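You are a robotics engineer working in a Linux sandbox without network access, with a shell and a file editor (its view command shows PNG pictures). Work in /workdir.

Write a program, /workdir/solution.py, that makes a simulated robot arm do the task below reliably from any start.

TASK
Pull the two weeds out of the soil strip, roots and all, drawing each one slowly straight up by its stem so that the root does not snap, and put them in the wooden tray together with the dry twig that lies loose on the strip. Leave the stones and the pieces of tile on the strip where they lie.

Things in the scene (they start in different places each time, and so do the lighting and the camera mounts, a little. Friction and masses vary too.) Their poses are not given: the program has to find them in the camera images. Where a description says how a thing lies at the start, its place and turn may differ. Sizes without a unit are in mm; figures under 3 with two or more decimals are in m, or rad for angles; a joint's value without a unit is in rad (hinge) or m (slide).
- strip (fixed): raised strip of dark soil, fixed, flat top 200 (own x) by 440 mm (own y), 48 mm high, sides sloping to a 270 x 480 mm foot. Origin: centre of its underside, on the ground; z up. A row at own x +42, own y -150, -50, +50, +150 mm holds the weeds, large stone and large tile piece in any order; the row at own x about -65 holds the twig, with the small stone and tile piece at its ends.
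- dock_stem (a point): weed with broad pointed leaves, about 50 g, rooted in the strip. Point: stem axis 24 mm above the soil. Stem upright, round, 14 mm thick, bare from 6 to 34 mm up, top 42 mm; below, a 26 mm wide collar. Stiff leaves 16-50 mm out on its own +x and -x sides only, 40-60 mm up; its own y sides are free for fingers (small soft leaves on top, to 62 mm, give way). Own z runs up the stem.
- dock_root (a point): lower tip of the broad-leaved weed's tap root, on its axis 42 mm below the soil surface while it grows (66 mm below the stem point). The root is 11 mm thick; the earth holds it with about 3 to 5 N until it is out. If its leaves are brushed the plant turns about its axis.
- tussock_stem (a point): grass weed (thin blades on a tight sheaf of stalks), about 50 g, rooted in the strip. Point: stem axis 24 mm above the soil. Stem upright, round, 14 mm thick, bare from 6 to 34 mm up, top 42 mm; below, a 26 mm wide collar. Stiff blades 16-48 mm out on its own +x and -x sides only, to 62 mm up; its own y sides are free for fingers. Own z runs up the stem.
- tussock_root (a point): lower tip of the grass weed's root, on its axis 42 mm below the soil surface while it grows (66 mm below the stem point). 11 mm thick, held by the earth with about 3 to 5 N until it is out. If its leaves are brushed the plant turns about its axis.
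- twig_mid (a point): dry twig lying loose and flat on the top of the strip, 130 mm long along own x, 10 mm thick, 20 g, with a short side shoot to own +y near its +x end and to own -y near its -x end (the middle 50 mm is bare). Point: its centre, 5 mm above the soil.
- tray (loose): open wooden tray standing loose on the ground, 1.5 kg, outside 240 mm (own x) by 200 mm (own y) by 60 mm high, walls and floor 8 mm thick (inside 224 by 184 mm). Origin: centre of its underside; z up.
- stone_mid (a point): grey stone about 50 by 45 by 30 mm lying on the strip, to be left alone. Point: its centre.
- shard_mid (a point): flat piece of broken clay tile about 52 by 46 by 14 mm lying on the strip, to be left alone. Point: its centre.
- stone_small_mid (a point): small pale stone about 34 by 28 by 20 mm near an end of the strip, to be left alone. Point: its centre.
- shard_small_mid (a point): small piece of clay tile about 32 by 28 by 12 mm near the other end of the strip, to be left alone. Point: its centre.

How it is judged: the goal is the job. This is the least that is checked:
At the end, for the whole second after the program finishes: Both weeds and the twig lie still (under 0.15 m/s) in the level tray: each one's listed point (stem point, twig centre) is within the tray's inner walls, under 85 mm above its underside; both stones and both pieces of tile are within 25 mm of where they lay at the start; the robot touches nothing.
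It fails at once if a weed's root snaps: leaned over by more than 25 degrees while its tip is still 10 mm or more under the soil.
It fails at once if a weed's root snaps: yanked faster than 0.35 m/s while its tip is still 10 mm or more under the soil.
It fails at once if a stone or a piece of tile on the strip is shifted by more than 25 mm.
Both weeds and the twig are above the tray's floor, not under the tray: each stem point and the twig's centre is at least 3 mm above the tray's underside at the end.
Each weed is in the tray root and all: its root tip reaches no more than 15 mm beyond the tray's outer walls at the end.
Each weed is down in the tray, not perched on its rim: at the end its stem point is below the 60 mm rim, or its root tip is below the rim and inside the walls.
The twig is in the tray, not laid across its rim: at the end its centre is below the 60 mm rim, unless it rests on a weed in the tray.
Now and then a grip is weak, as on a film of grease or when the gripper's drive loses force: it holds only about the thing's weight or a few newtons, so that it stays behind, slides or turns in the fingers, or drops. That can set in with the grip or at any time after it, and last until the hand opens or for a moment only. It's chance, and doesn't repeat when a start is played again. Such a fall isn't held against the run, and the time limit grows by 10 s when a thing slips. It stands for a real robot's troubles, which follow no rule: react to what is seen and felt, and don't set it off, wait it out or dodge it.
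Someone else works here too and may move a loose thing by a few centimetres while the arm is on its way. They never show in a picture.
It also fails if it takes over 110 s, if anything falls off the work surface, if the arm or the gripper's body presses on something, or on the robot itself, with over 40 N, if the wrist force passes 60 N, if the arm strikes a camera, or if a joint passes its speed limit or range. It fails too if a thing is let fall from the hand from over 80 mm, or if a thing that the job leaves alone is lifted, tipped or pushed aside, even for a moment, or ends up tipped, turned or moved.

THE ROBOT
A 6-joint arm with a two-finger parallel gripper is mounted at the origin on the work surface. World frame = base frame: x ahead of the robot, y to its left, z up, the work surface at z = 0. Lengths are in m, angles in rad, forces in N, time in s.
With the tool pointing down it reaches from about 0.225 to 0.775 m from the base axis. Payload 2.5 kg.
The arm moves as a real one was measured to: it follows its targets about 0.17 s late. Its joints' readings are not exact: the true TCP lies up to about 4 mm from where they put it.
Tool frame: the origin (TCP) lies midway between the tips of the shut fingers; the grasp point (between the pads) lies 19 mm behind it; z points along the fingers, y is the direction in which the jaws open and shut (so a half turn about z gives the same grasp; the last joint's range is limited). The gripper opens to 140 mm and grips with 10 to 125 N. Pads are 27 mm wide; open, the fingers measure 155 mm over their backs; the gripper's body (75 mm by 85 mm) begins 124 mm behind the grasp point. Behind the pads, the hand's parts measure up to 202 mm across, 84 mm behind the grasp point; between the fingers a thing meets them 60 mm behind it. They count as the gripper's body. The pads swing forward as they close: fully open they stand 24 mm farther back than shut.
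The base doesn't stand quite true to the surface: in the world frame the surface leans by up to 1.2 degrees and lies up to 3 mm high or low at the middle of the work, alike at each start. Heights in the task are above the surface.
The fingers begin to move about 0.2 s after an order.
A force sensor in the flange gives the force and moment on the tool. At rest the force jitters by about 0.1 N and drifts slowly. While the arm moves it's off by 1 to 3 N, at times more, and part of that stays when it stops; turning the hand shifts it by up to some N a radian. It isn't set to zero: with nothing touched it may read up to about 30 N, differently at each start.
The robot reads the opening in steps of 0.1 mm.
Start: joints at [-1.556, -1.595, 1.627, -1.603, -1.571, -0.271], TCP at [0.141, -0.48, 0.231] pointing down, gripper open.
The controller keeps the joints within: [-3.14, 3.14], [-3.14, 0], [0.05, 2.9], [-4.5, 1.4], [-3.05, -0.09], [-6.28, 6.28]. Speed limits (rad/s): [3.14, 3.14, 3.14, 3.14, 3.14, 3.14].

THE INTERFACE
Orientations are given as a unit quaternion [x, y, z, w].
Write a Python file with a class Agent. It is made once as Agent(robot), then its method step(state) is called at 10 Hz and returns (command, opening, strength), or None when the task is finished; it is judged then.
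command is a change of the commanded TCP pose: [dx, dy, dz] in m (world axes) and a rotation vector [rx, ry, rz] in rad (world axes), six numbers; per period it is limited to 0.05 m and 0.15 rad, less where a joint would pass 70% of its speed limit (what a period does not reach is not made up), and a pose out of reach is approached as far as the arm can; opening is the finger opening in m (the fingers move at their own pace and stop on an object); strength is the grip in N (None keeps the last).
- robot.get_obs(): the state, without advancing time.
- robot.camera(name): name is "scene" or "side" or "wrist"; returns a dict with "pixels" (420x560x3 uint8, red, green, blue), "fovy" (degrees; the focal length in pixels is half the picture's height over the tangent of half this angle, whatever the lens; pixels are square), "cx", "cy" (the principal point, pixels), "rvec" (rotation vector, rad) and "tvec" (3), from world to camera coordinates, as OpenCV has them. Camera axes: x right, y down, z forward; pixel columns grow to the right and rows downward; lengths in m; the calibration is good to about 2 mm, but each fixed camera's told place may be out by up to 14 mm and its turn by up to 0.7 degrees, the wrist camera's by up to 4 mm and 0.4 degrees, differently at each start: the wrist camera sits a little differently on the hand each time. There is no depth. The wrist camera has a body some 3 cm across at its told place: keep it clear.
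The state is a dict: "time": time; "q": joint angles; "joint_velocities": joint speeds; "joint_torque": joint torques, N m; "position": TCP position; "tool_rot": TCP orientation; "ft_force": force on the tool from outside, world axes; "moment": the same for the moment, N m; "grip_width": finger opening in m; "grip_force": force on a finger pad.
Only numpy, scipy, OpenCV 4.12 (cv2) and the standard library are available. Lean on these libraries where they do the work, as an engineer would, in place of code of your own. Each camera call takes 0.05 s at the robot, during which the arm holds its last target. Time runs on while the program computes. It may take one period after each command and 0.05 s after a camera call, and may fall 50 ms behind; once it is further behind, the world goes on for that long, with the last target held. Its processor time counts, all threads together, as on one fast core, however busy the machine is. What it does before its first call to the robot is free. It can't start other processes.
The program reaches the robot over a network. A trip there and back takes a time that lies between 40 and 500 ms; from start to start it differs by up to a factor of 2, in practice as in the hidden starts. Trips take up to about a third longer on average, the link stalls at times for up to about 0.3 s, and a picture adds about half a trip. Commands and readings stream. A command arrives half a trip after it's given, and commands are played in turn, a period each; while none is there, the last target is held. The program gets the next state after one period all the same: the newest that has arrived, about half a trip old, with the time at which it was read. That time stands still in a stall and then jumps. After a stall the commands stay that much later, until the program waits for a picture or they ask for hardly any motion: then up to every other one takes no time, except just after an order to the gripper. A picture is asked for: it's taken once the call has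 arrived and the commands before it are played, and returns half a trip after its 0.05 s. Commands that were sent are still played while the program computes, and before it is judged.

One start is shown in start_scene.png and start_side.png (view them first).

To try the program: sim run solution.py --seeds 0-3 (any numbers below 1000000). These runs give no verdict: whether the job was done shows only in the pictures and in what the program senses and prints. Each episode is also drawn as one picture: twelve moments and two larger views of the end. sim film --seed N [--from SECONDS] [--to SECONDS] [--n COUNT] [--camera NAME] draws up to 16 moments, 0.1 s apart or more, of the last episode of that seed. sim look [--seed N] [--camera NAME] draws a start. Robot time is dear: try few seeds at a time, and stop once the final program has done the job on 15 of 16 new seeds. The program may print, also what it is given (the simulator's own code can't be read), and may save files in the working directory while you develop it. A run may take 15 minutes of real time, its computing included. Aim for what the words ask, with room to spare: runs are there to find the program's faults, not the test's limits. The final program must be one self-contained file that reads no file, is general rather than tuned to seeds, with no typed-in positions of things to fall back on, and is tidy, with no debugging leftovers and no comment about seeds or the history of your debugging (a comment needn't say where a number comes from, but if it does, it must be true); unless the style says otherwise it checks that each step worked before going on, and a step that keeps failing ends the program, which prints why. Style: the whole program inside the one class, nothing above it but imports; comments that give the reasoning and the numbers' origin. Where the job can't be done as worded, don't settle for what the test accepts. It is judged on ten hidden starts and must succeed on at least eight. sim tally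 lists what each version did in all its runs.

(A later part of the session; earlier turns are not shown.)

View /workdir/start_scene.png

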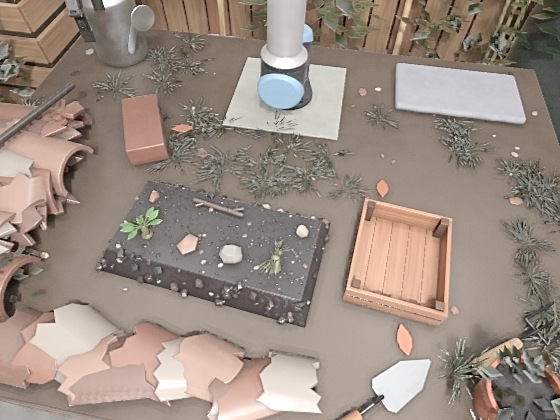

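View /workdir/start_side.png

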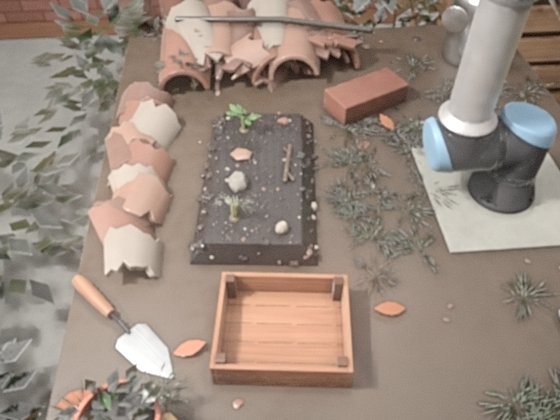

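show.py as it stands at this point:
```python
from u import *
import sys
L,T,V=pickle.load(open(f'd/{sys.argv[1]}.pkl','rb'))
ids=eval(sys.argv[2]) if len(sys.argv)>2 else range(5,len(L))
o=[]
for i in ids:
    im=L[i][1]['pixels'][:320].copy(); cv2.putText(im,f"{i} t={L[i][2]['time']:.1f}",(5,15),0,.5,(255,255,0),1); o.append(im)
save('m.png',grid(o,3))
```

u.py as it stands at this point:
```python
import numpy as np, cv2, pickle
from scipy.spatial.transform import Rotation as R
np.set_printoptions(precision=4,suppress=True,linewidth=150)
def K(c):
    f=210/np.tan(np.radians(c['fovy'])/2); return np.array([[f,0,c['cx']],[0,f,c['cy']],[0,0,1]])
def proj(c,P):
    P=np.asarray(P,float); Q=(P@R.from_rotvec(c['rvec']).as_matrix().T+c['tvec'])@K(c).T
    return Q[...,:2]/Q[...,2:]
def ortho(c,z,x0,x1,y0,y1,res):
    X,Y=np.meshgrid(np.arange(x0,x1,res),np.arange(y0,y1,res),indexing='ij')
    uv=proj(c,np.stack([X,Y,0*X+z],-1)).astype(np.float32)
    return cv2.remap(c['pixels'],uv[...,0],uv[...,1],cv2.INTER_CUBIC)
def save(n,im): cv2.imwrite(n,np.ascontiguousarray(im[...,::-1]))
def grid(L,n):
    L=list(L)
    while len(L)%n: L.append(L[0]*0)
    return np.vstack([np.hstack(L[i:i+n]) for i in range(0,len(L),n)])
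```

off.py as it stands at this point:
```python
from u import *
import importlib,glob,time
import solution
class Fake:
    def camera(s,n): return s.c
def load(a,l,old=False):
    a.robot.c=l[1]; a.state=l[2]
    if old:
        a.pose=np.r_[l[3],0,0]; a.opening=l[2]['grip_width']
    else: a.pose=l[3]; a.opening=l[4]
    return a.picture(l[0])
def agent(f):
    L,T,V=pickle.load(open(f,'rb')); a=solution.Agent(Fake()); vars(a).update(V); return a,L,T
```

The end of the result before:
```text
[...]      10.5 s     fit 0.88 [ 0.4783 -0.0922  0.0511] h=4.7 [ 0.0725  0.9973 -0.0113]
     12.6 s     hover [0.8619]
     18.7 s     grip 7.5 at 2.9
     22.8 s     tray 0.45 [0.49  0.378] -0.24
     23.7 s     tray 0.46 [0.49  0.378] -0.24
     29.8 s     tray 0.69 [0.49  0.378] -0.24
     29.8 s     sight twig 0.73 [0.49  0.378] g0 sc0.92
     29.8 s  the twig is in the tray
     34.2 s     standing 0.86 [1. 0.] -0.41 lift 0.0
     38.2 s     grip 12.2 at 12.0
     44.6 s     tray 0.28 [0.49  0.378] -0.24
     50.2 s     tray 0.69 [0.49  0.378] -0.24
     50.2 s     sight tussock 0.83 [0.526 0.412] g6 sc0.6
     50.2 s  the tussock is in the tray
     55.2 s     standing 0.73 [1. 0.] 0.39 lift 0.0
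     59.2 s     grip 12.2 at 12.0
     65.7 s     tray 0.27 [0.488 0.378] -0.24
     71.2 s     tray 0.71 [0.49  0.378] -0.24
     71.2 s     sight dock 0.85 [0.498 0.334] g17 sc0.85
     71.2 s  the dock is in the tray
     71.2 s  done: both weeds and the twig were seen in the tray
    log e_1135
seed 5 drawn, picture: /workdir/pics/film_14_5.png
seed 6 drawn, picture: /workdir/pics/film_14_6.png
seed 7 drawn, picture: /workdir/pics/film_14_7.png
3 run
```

```bash
cd /workdir; python3 show.py e_44199 "range(5)"; mv m.png m2.png; python3 show.py e_25241 "range(7,25)"; python3 -c "
from u import *
print(pickle.load(open('d/e_44199.pkl','rb'))[2])
L,T,V=pickle.load(open('d/e_25241.pkl','rb'))
for st,p,op in T:
  if 11<st['time']<18.5: print(round(st['time'],2),p[2].round(4),st['position'][2].round(4),st['ft_force'].round(1),op,round(st['grip_width'],4),round(st['grip_force'],1))
"
```

View /workdir/m2.png

View /workdir/m.png

```text
{'mount_error': array([-0.0015, -0.0022,  0.0019]), 'strip': namespace(score=0.5012440085411072, xy=array([ 0.6  , -0.016]), yaw=np.float64(-0.05235987755982989), scale=1.0), 'tray': namespace(score=0.5770590901374817, xy=array([0.518, 0.432]), yaw=np.float64(-0.24434609527920614), scale=1.0), 'camera_on_hand': array([ 0.0694,  0.0143, -0.2251]), 'lean': array([ 0.0126,  0.0016, -0.    ])}
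11.1 0.125 0.1277 [-2.3  6.7  0.6] 0.04 0.04 0.0
11.19 0.1244 0.1259 [-1.8  6.8  0.9] 0.04 0.04 0.0
11.52 0.1226 0.125 [-2.3  7.4  1.5] 0.04 0.04 0.0
11.62 0.1196 0.125 [-2.3  7.2  1.3] 0.04 0.04 0.0
11.72 0.1156 0.1246 [-2.   7.6  1.9] 0.04 0.04 0.0
11.82 0.1107 0.1234 [-2.2  6.9  1.3] 0.04 0.04 0.0
11.92 0.1051 0.1211 [-2.   7.1  1.9] 0.04 0.04 0.0
12.02 0.0989 0.1178 [-2.8  7.6  1.8] 0.04 0.04 0.0
12.12 0.0923 0.1136 [-2.9  6.6  1.4] 0.04 0.04 0.0
12.22 0.0857 0.1085 [-2.6  7.1  1.6] 0.04 0.04 0.0
12.32 0.0792 0.1027 [-2.1  6.9  1.7] 0.04 0.04 0.0
12.42 0.073 0.0965 [-2.5  7.3  1.6] 0.04 0.04 0.0
12.51 0.0673 0.0905 [-1.8  7.2  1.5] 0.04 0.04 0.0
12.62 0.0624 0.0835 [-1.6  5.6  1.6] 0.04 0.04 0.0
12.72 0.0584 0.0771 [-2.5  7.8  0.9] 0.04 0.04 0.0
12.81 0.0555 0.0717 [-2.7  7.2  1.1] 0.04 0.04 0.0
12.92 0.0537 0.0659 [-2.4  7.2  1.6] 0.04 0.04 0.0
13.02 0.053 0.0614 [-1.9  7.4  0.4] 0.04 0.04 0.0
13.12 0.053 0.0578 [-2.2  6.6  0.9] 0.04 0.04 0.0
13.22 0.053 0.0553 [-1.5  7.5  1.1] 0.04 0.04 0.0
13.32 0.053 0.0538 [-2.   6.5  0.8] 0.04 0.04 0.0
13.41 0.053 0.0533 [-2.2  6.6  1.2] 0.04 0.04 0.0
13.52 0.053 0.0531 [-1.8  6.9  1. ] 0.04 0.04 0.0
13.62 0.0516 0.0531 [-2.   6.7  1.3] 0.04 0.04 0.0
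13.72 0.0516 0.0531 [-2.   6.4  1.1] 0.04 0.04 0.0
13.82 0.0515 0.053 [-2.1  7.1  1.6] 0.04 0.04 0.0
13.92 0.0508 0.0523 [-2.2  6.4  0.9] 0.04 0.04 0.0
14.02 0.0503 0.0518 [-2.1  6.3  0.8] 0.04 0.04 0.0
14.12 0.05 0.0515 [-2.1  6.6  1.3] 0.04 0.04 0.0
14.21 0.0497 0.0512 [-1.9  7.2  1. ] 0.04 0.04 0.0
14.32 0.0491 0.0506 [-2.1  7.1  0.9] 0.04 0.04 0.0
14.42 0.0488 0.0503 [-2.   7.5  0.9] 0.04 0.04 0.0
14.52 0.0484 0.0499 [-2.1  7.2  1.4] 0.04 0.04 0.0
14.62 0.0479 0.0494 [-2.7  7.2  1.3] 0.04 0.04 0.0
14.72 0.0475 0.049 [-1.9  7.2  1.2] 0.04 0.04 0.0
14.82 0.0471 0.0486 [-2.6  6.8  1.6] 0.04 0.04 0.0
14.92 0.0467 0.0482 [-2.5  6.8  1.7] 0.04 0.04 0.0
15.01 0.0463 0.0478 [-1.9  7.2  1.4] 0.04 0.04 0.0
15.12 0.0459 0.0474 [-2.   7.1  1.6] 0.04 0.04 0.0
15.22 0.0455 0.047 [-1.6  7.   1.8] 0.04 0.04 0.0
15.31 0.0493 0.0468 [-4.2  7.9  8.6] 0.04 0.04 3.4
15.42 0.0493 0.0467 [-7.2  9.9 16. ] 0.04 0.04 7.1
15.52 0.0493 0.0467 [-7.3  9.2 13.7] 0.04 0.04 5.9
15.61 0.0493 0.0476 [-1.9  7.2  1. ] 0.0 0.04 0.0
15.72 0.0493 0.0487 [-1.9  8.3  1.2] 0.0 0.04 0.0
15.82 0.0493 0.0491 [-2.1  8.2  0.5] 0.0 0.04 0.0
15.92 0.0493 0.0492 [-1.5  7.7  0.7] 0.0 0.04 0.0
16.02 0.0493 0.0493 [-1.7  7.4  0.8] 0.0 0.0197 0.0
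16.12 0.0493 0.0494 [-1.8  7.5  2.9] 0.0 0.0075 29.9
16.21 0.0493 0.0494 [-1.7  7.9  2.7] 0.0 0.0075 29.9
16.32 0.0504 0.0494 [-1.6  7.8  2.4] 0.0 0.0075 30.1
16.42 0.0537 0.0493 [-1.7  7.3  0.8] 0.0 0.0099 1.2
16.52 0.0586 0.0494 [-1.6  7.4  0.8] 0.0 0.0099 0.7
16.62 0.0643 0.05 [-1.5  7.1 -0.2] 0.0 0.0099 0.7
16.71 0.07 0.0519 [-1.1  6.5  0.6] 0.0 0.0099 0.6
16.82 0.0749 0.0559 [-2.1  6.9  0. ] 0.0 0.0075 0.1
16.92 0.0782 0.0609 [-1.9  7.3  0.8] 0.0 0.0 0.0
17.02 0.0793 0.0663 [-2.6  6.3  0.2] 0.0 0.0 0.0
17.05 0.0831 0.0681 [-2.2  6.8  0.6] 0.0 0.0 0.0
17.22 0.094 0.0754 [-2.5  7.1  0.4] 0.0 0.0 0.0
17.31 0.1104 0.0772 [-2.6  7.6  0.6] 0.0 0.0 0.0
17.42 0.1296 0.0782 [-2.2  7.5 -0.2] 0.0 0.0 0.0
17.52 0.1489 0.0801 [-2.2  7.4 -0.2] 0.0 0.0 0.0
17.61 0.1653 0.0846 [-2.4  7.1 -1.1] 0.0 0.0 0.0
17.72 0.1762 0.0957 [-1.8  6.8 -0.2] 0.0 0.0 0.0
17.82 0.18 0.1108 [-2.6  7.8 -0.2] 0.0 0.0 0.0
17.92 0.18 0.1287 [-2.2  5.9  1. ] 0.02 0.0 0.0
18.02 0.18 0.1467 [-2.6  7.5  0.6] 0.02 0.0 0.0
18.12 0.18 0.1621 [-2.1  6.5  1.1] 0.02 0.0 0.0
18.22 0.18 0.1726 [-2.1  7.5  1.3] 0.02 0.0 0.0
18.31 0.18 0.1773 [-2.4  7.1  1.8] 0.02 0.0 0.0
18.42 0.18 0.1793 [-2.1  7.1  0.8] 0.02 0.0099 0.0
Traceback (most recent call last):
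  File "/workdir/show.py", line 7, in <module>
    im=L[i][1]['pixels'][:320].copy(); cv2.putText(im,f"{i} t={L[i][2]['time']:.1f}",(5,15),0,.5,(255,255,0),1); o.append(im)
       ~^^^
IndexError: list index out of range
```

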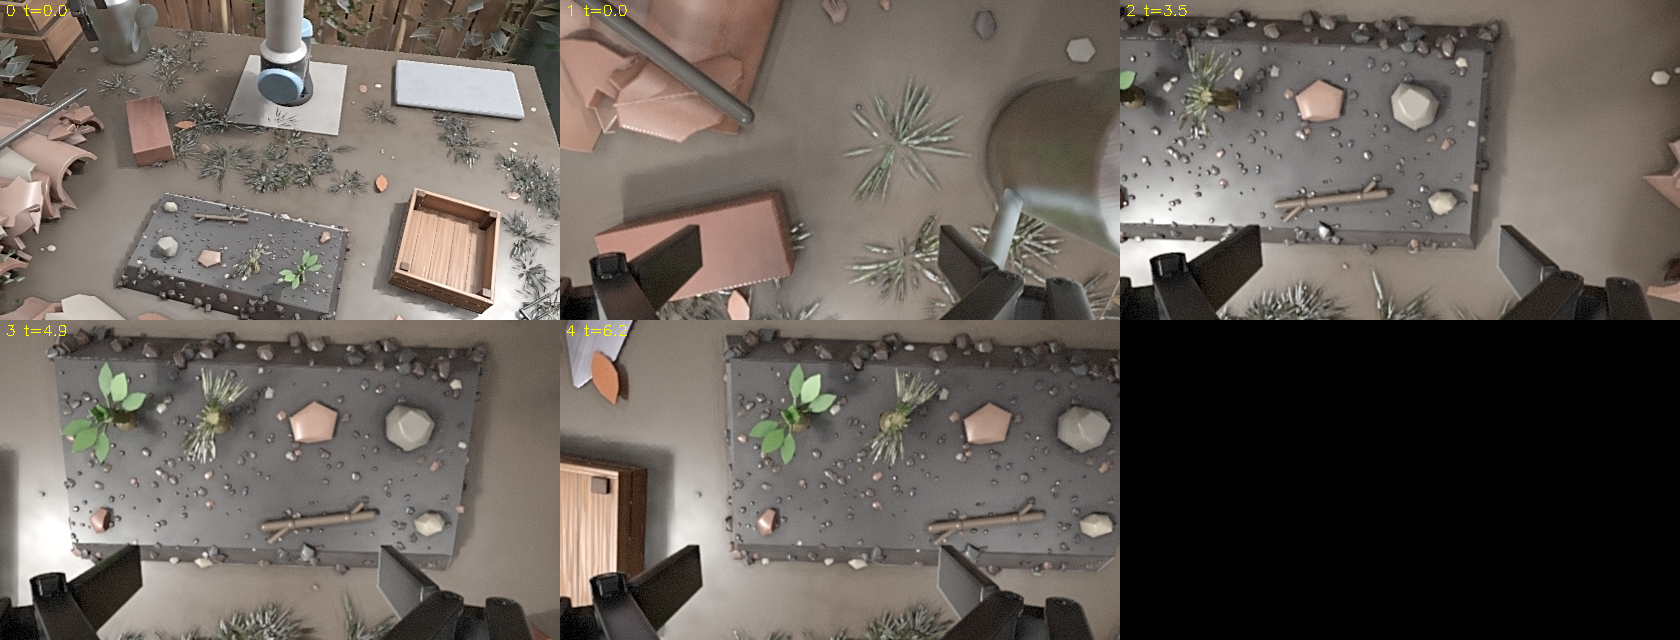

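```text
The path /workdir/m.png does not exist. Please provide a valid path.
```

```bash
cd /workdir; python3 show.py e_25241 "range(7,22)"; cp m.png m2.png;  python3 show.py e_1135 "range(7,19)"
```

View /workdir/m2.png

View /workdir/m.png

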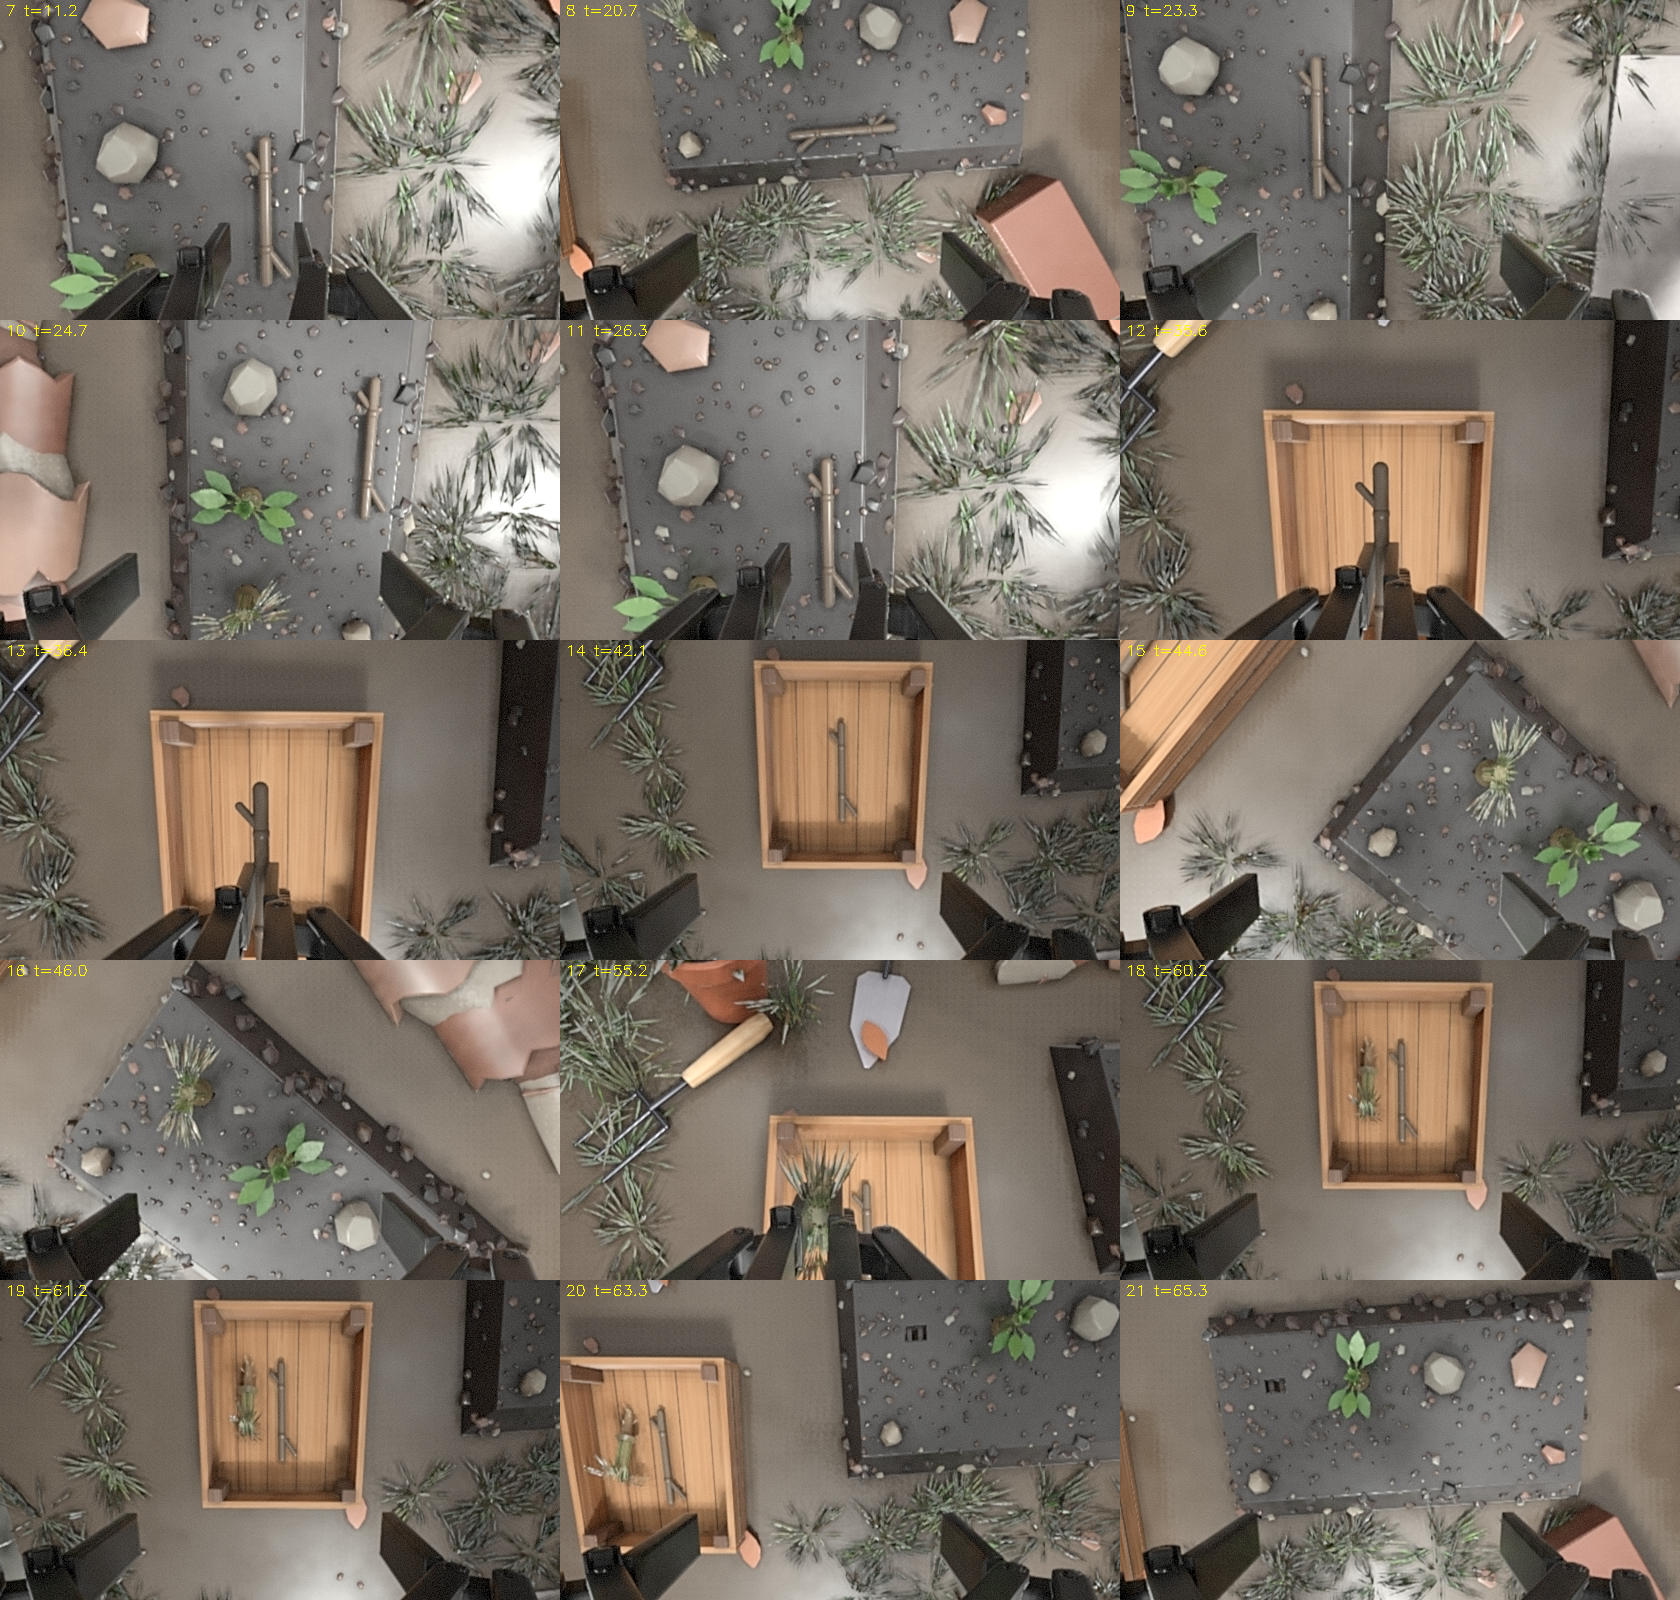

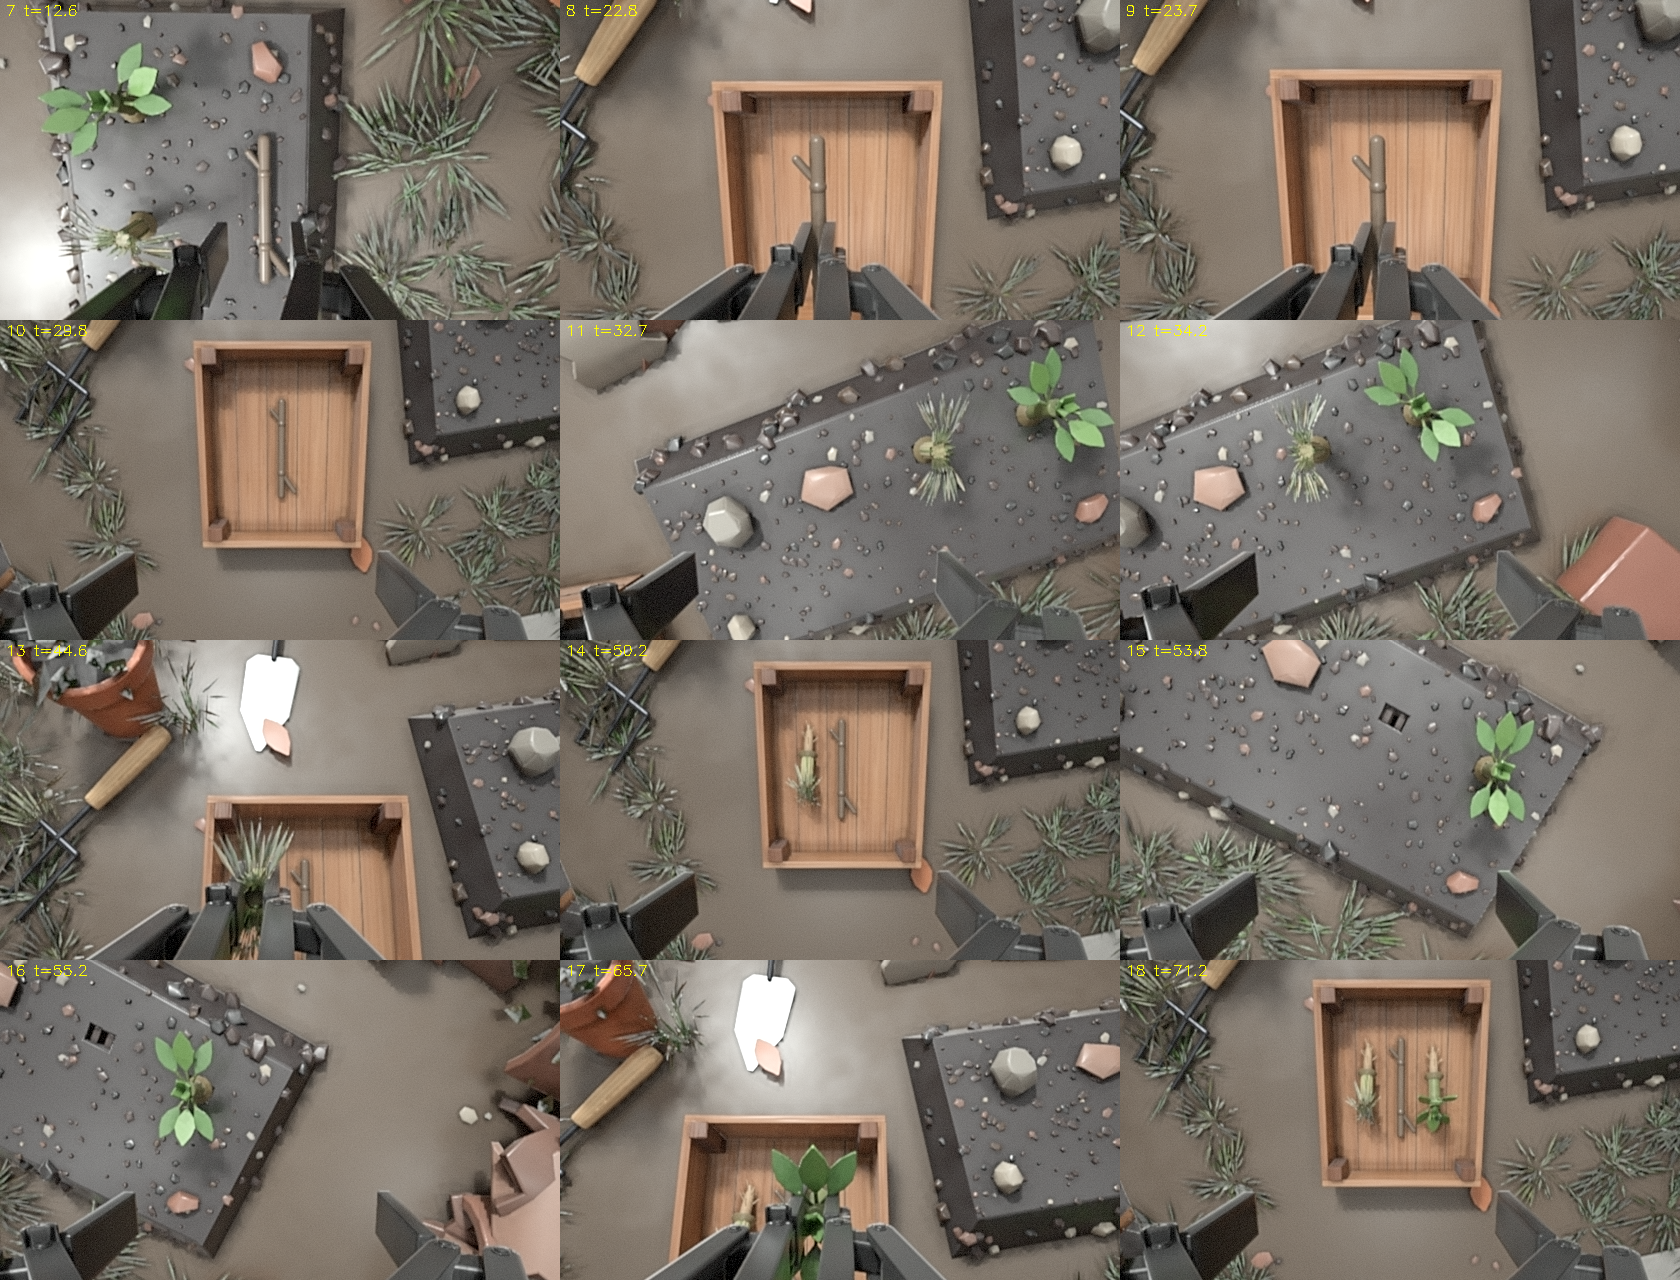

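```bash
cd /workdir; cat > t8.py <<'E'
from off import *
from types import SimpleNamespace as NS
o=[]
for f,i,n in (('b_3936',21,'dock'),('e_25241',18,'tussock'),('e_1135',18,'dock'),('c_804',10,'tussock'),('c_22888',13,'tussock'),('c_45874',13,'dock'),('e_44199',3,'dock')):
  a,L,T=agent(f'd/{f}.pkl'); v=load(a,L[i]); g=a.sight(NS(name=n),v,a.eye(v)[:2],.2)
  c=np.clip(a.project(v,np.r_[g.xy,g.z]).astype(int),[70,60],[480,300])
  lab=cv2.GaussianBlur(v.lab,(0,0),1)[c[1]-60:c[1]+60,c[0]-70:c[0]+70]
  def at(s,y): return a.plan(v,a.grid(a.world(g,s*g.scale,y),.002,.001),g.z).mean((0,1)).round(0)
  print(f,'root',at(-.02,0),'stem',at(.02,0),'bg',at(-.02,.02),at(-.02,-.02))
  k=(66/(lab[...,0]+16))
  cm=lambda x:cv2.applyColorMap(np.clip(x,0,255).astype(np.uint8),cv2.COLORMAP_TURBO)[...,::-1]
  r=[L[i][1]['pixels'][c[1]-60:c[1]+60,c[0]-70:c[0]+70],cm(40+8*a.yellowness(lab)),cm(128+8*lab[...,1]*k),cm(40+8*lab[...,2]*k),cm(40+8*k*(lab[...,2]-1.5*np.maximum(lab[...,1],0)))]
  o+=[cv2.resize(np.ascontiguousarray(x),None,fx=2,fy=2) for x in r]
save('m.png',grid(o,5))
E
python3 t8.py
```

View /workdir/m.png

```text
b_3936 root [67.  6. 20.] stem [ 54. -10.  24.] bg [66. 13. 24.] [43. 11. 20.]
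e_25241 root [54.  5. 18.] stem [45. -4. 20.] bg [60. 10. 24.] [48. 12. 24.]
e_1135 root [77.  4. 19.] stem [ 71. -10.  21.] bg [63. 10. 21.] [60. 10. 21.]
c_804 root [73.  6. 20.] stem [73. -7. 23.] bg [67. 13. 26.] [70. 13. 27.]
c_22888 root [80.  3. 15.] stem [65. -6. 21.] bg [61. 12. 22.] [62. 11. 22.]
c_45874 root [77.  4. 19.] stem [ 70. -12.  24.] bg [52.  2.  8.] [53.  2.  8.]
e_44199 root [ 71. -17.  17.] stem [ 74. -19.  21.] bg [46.  1.  1.] [49.  1.  1.]
```

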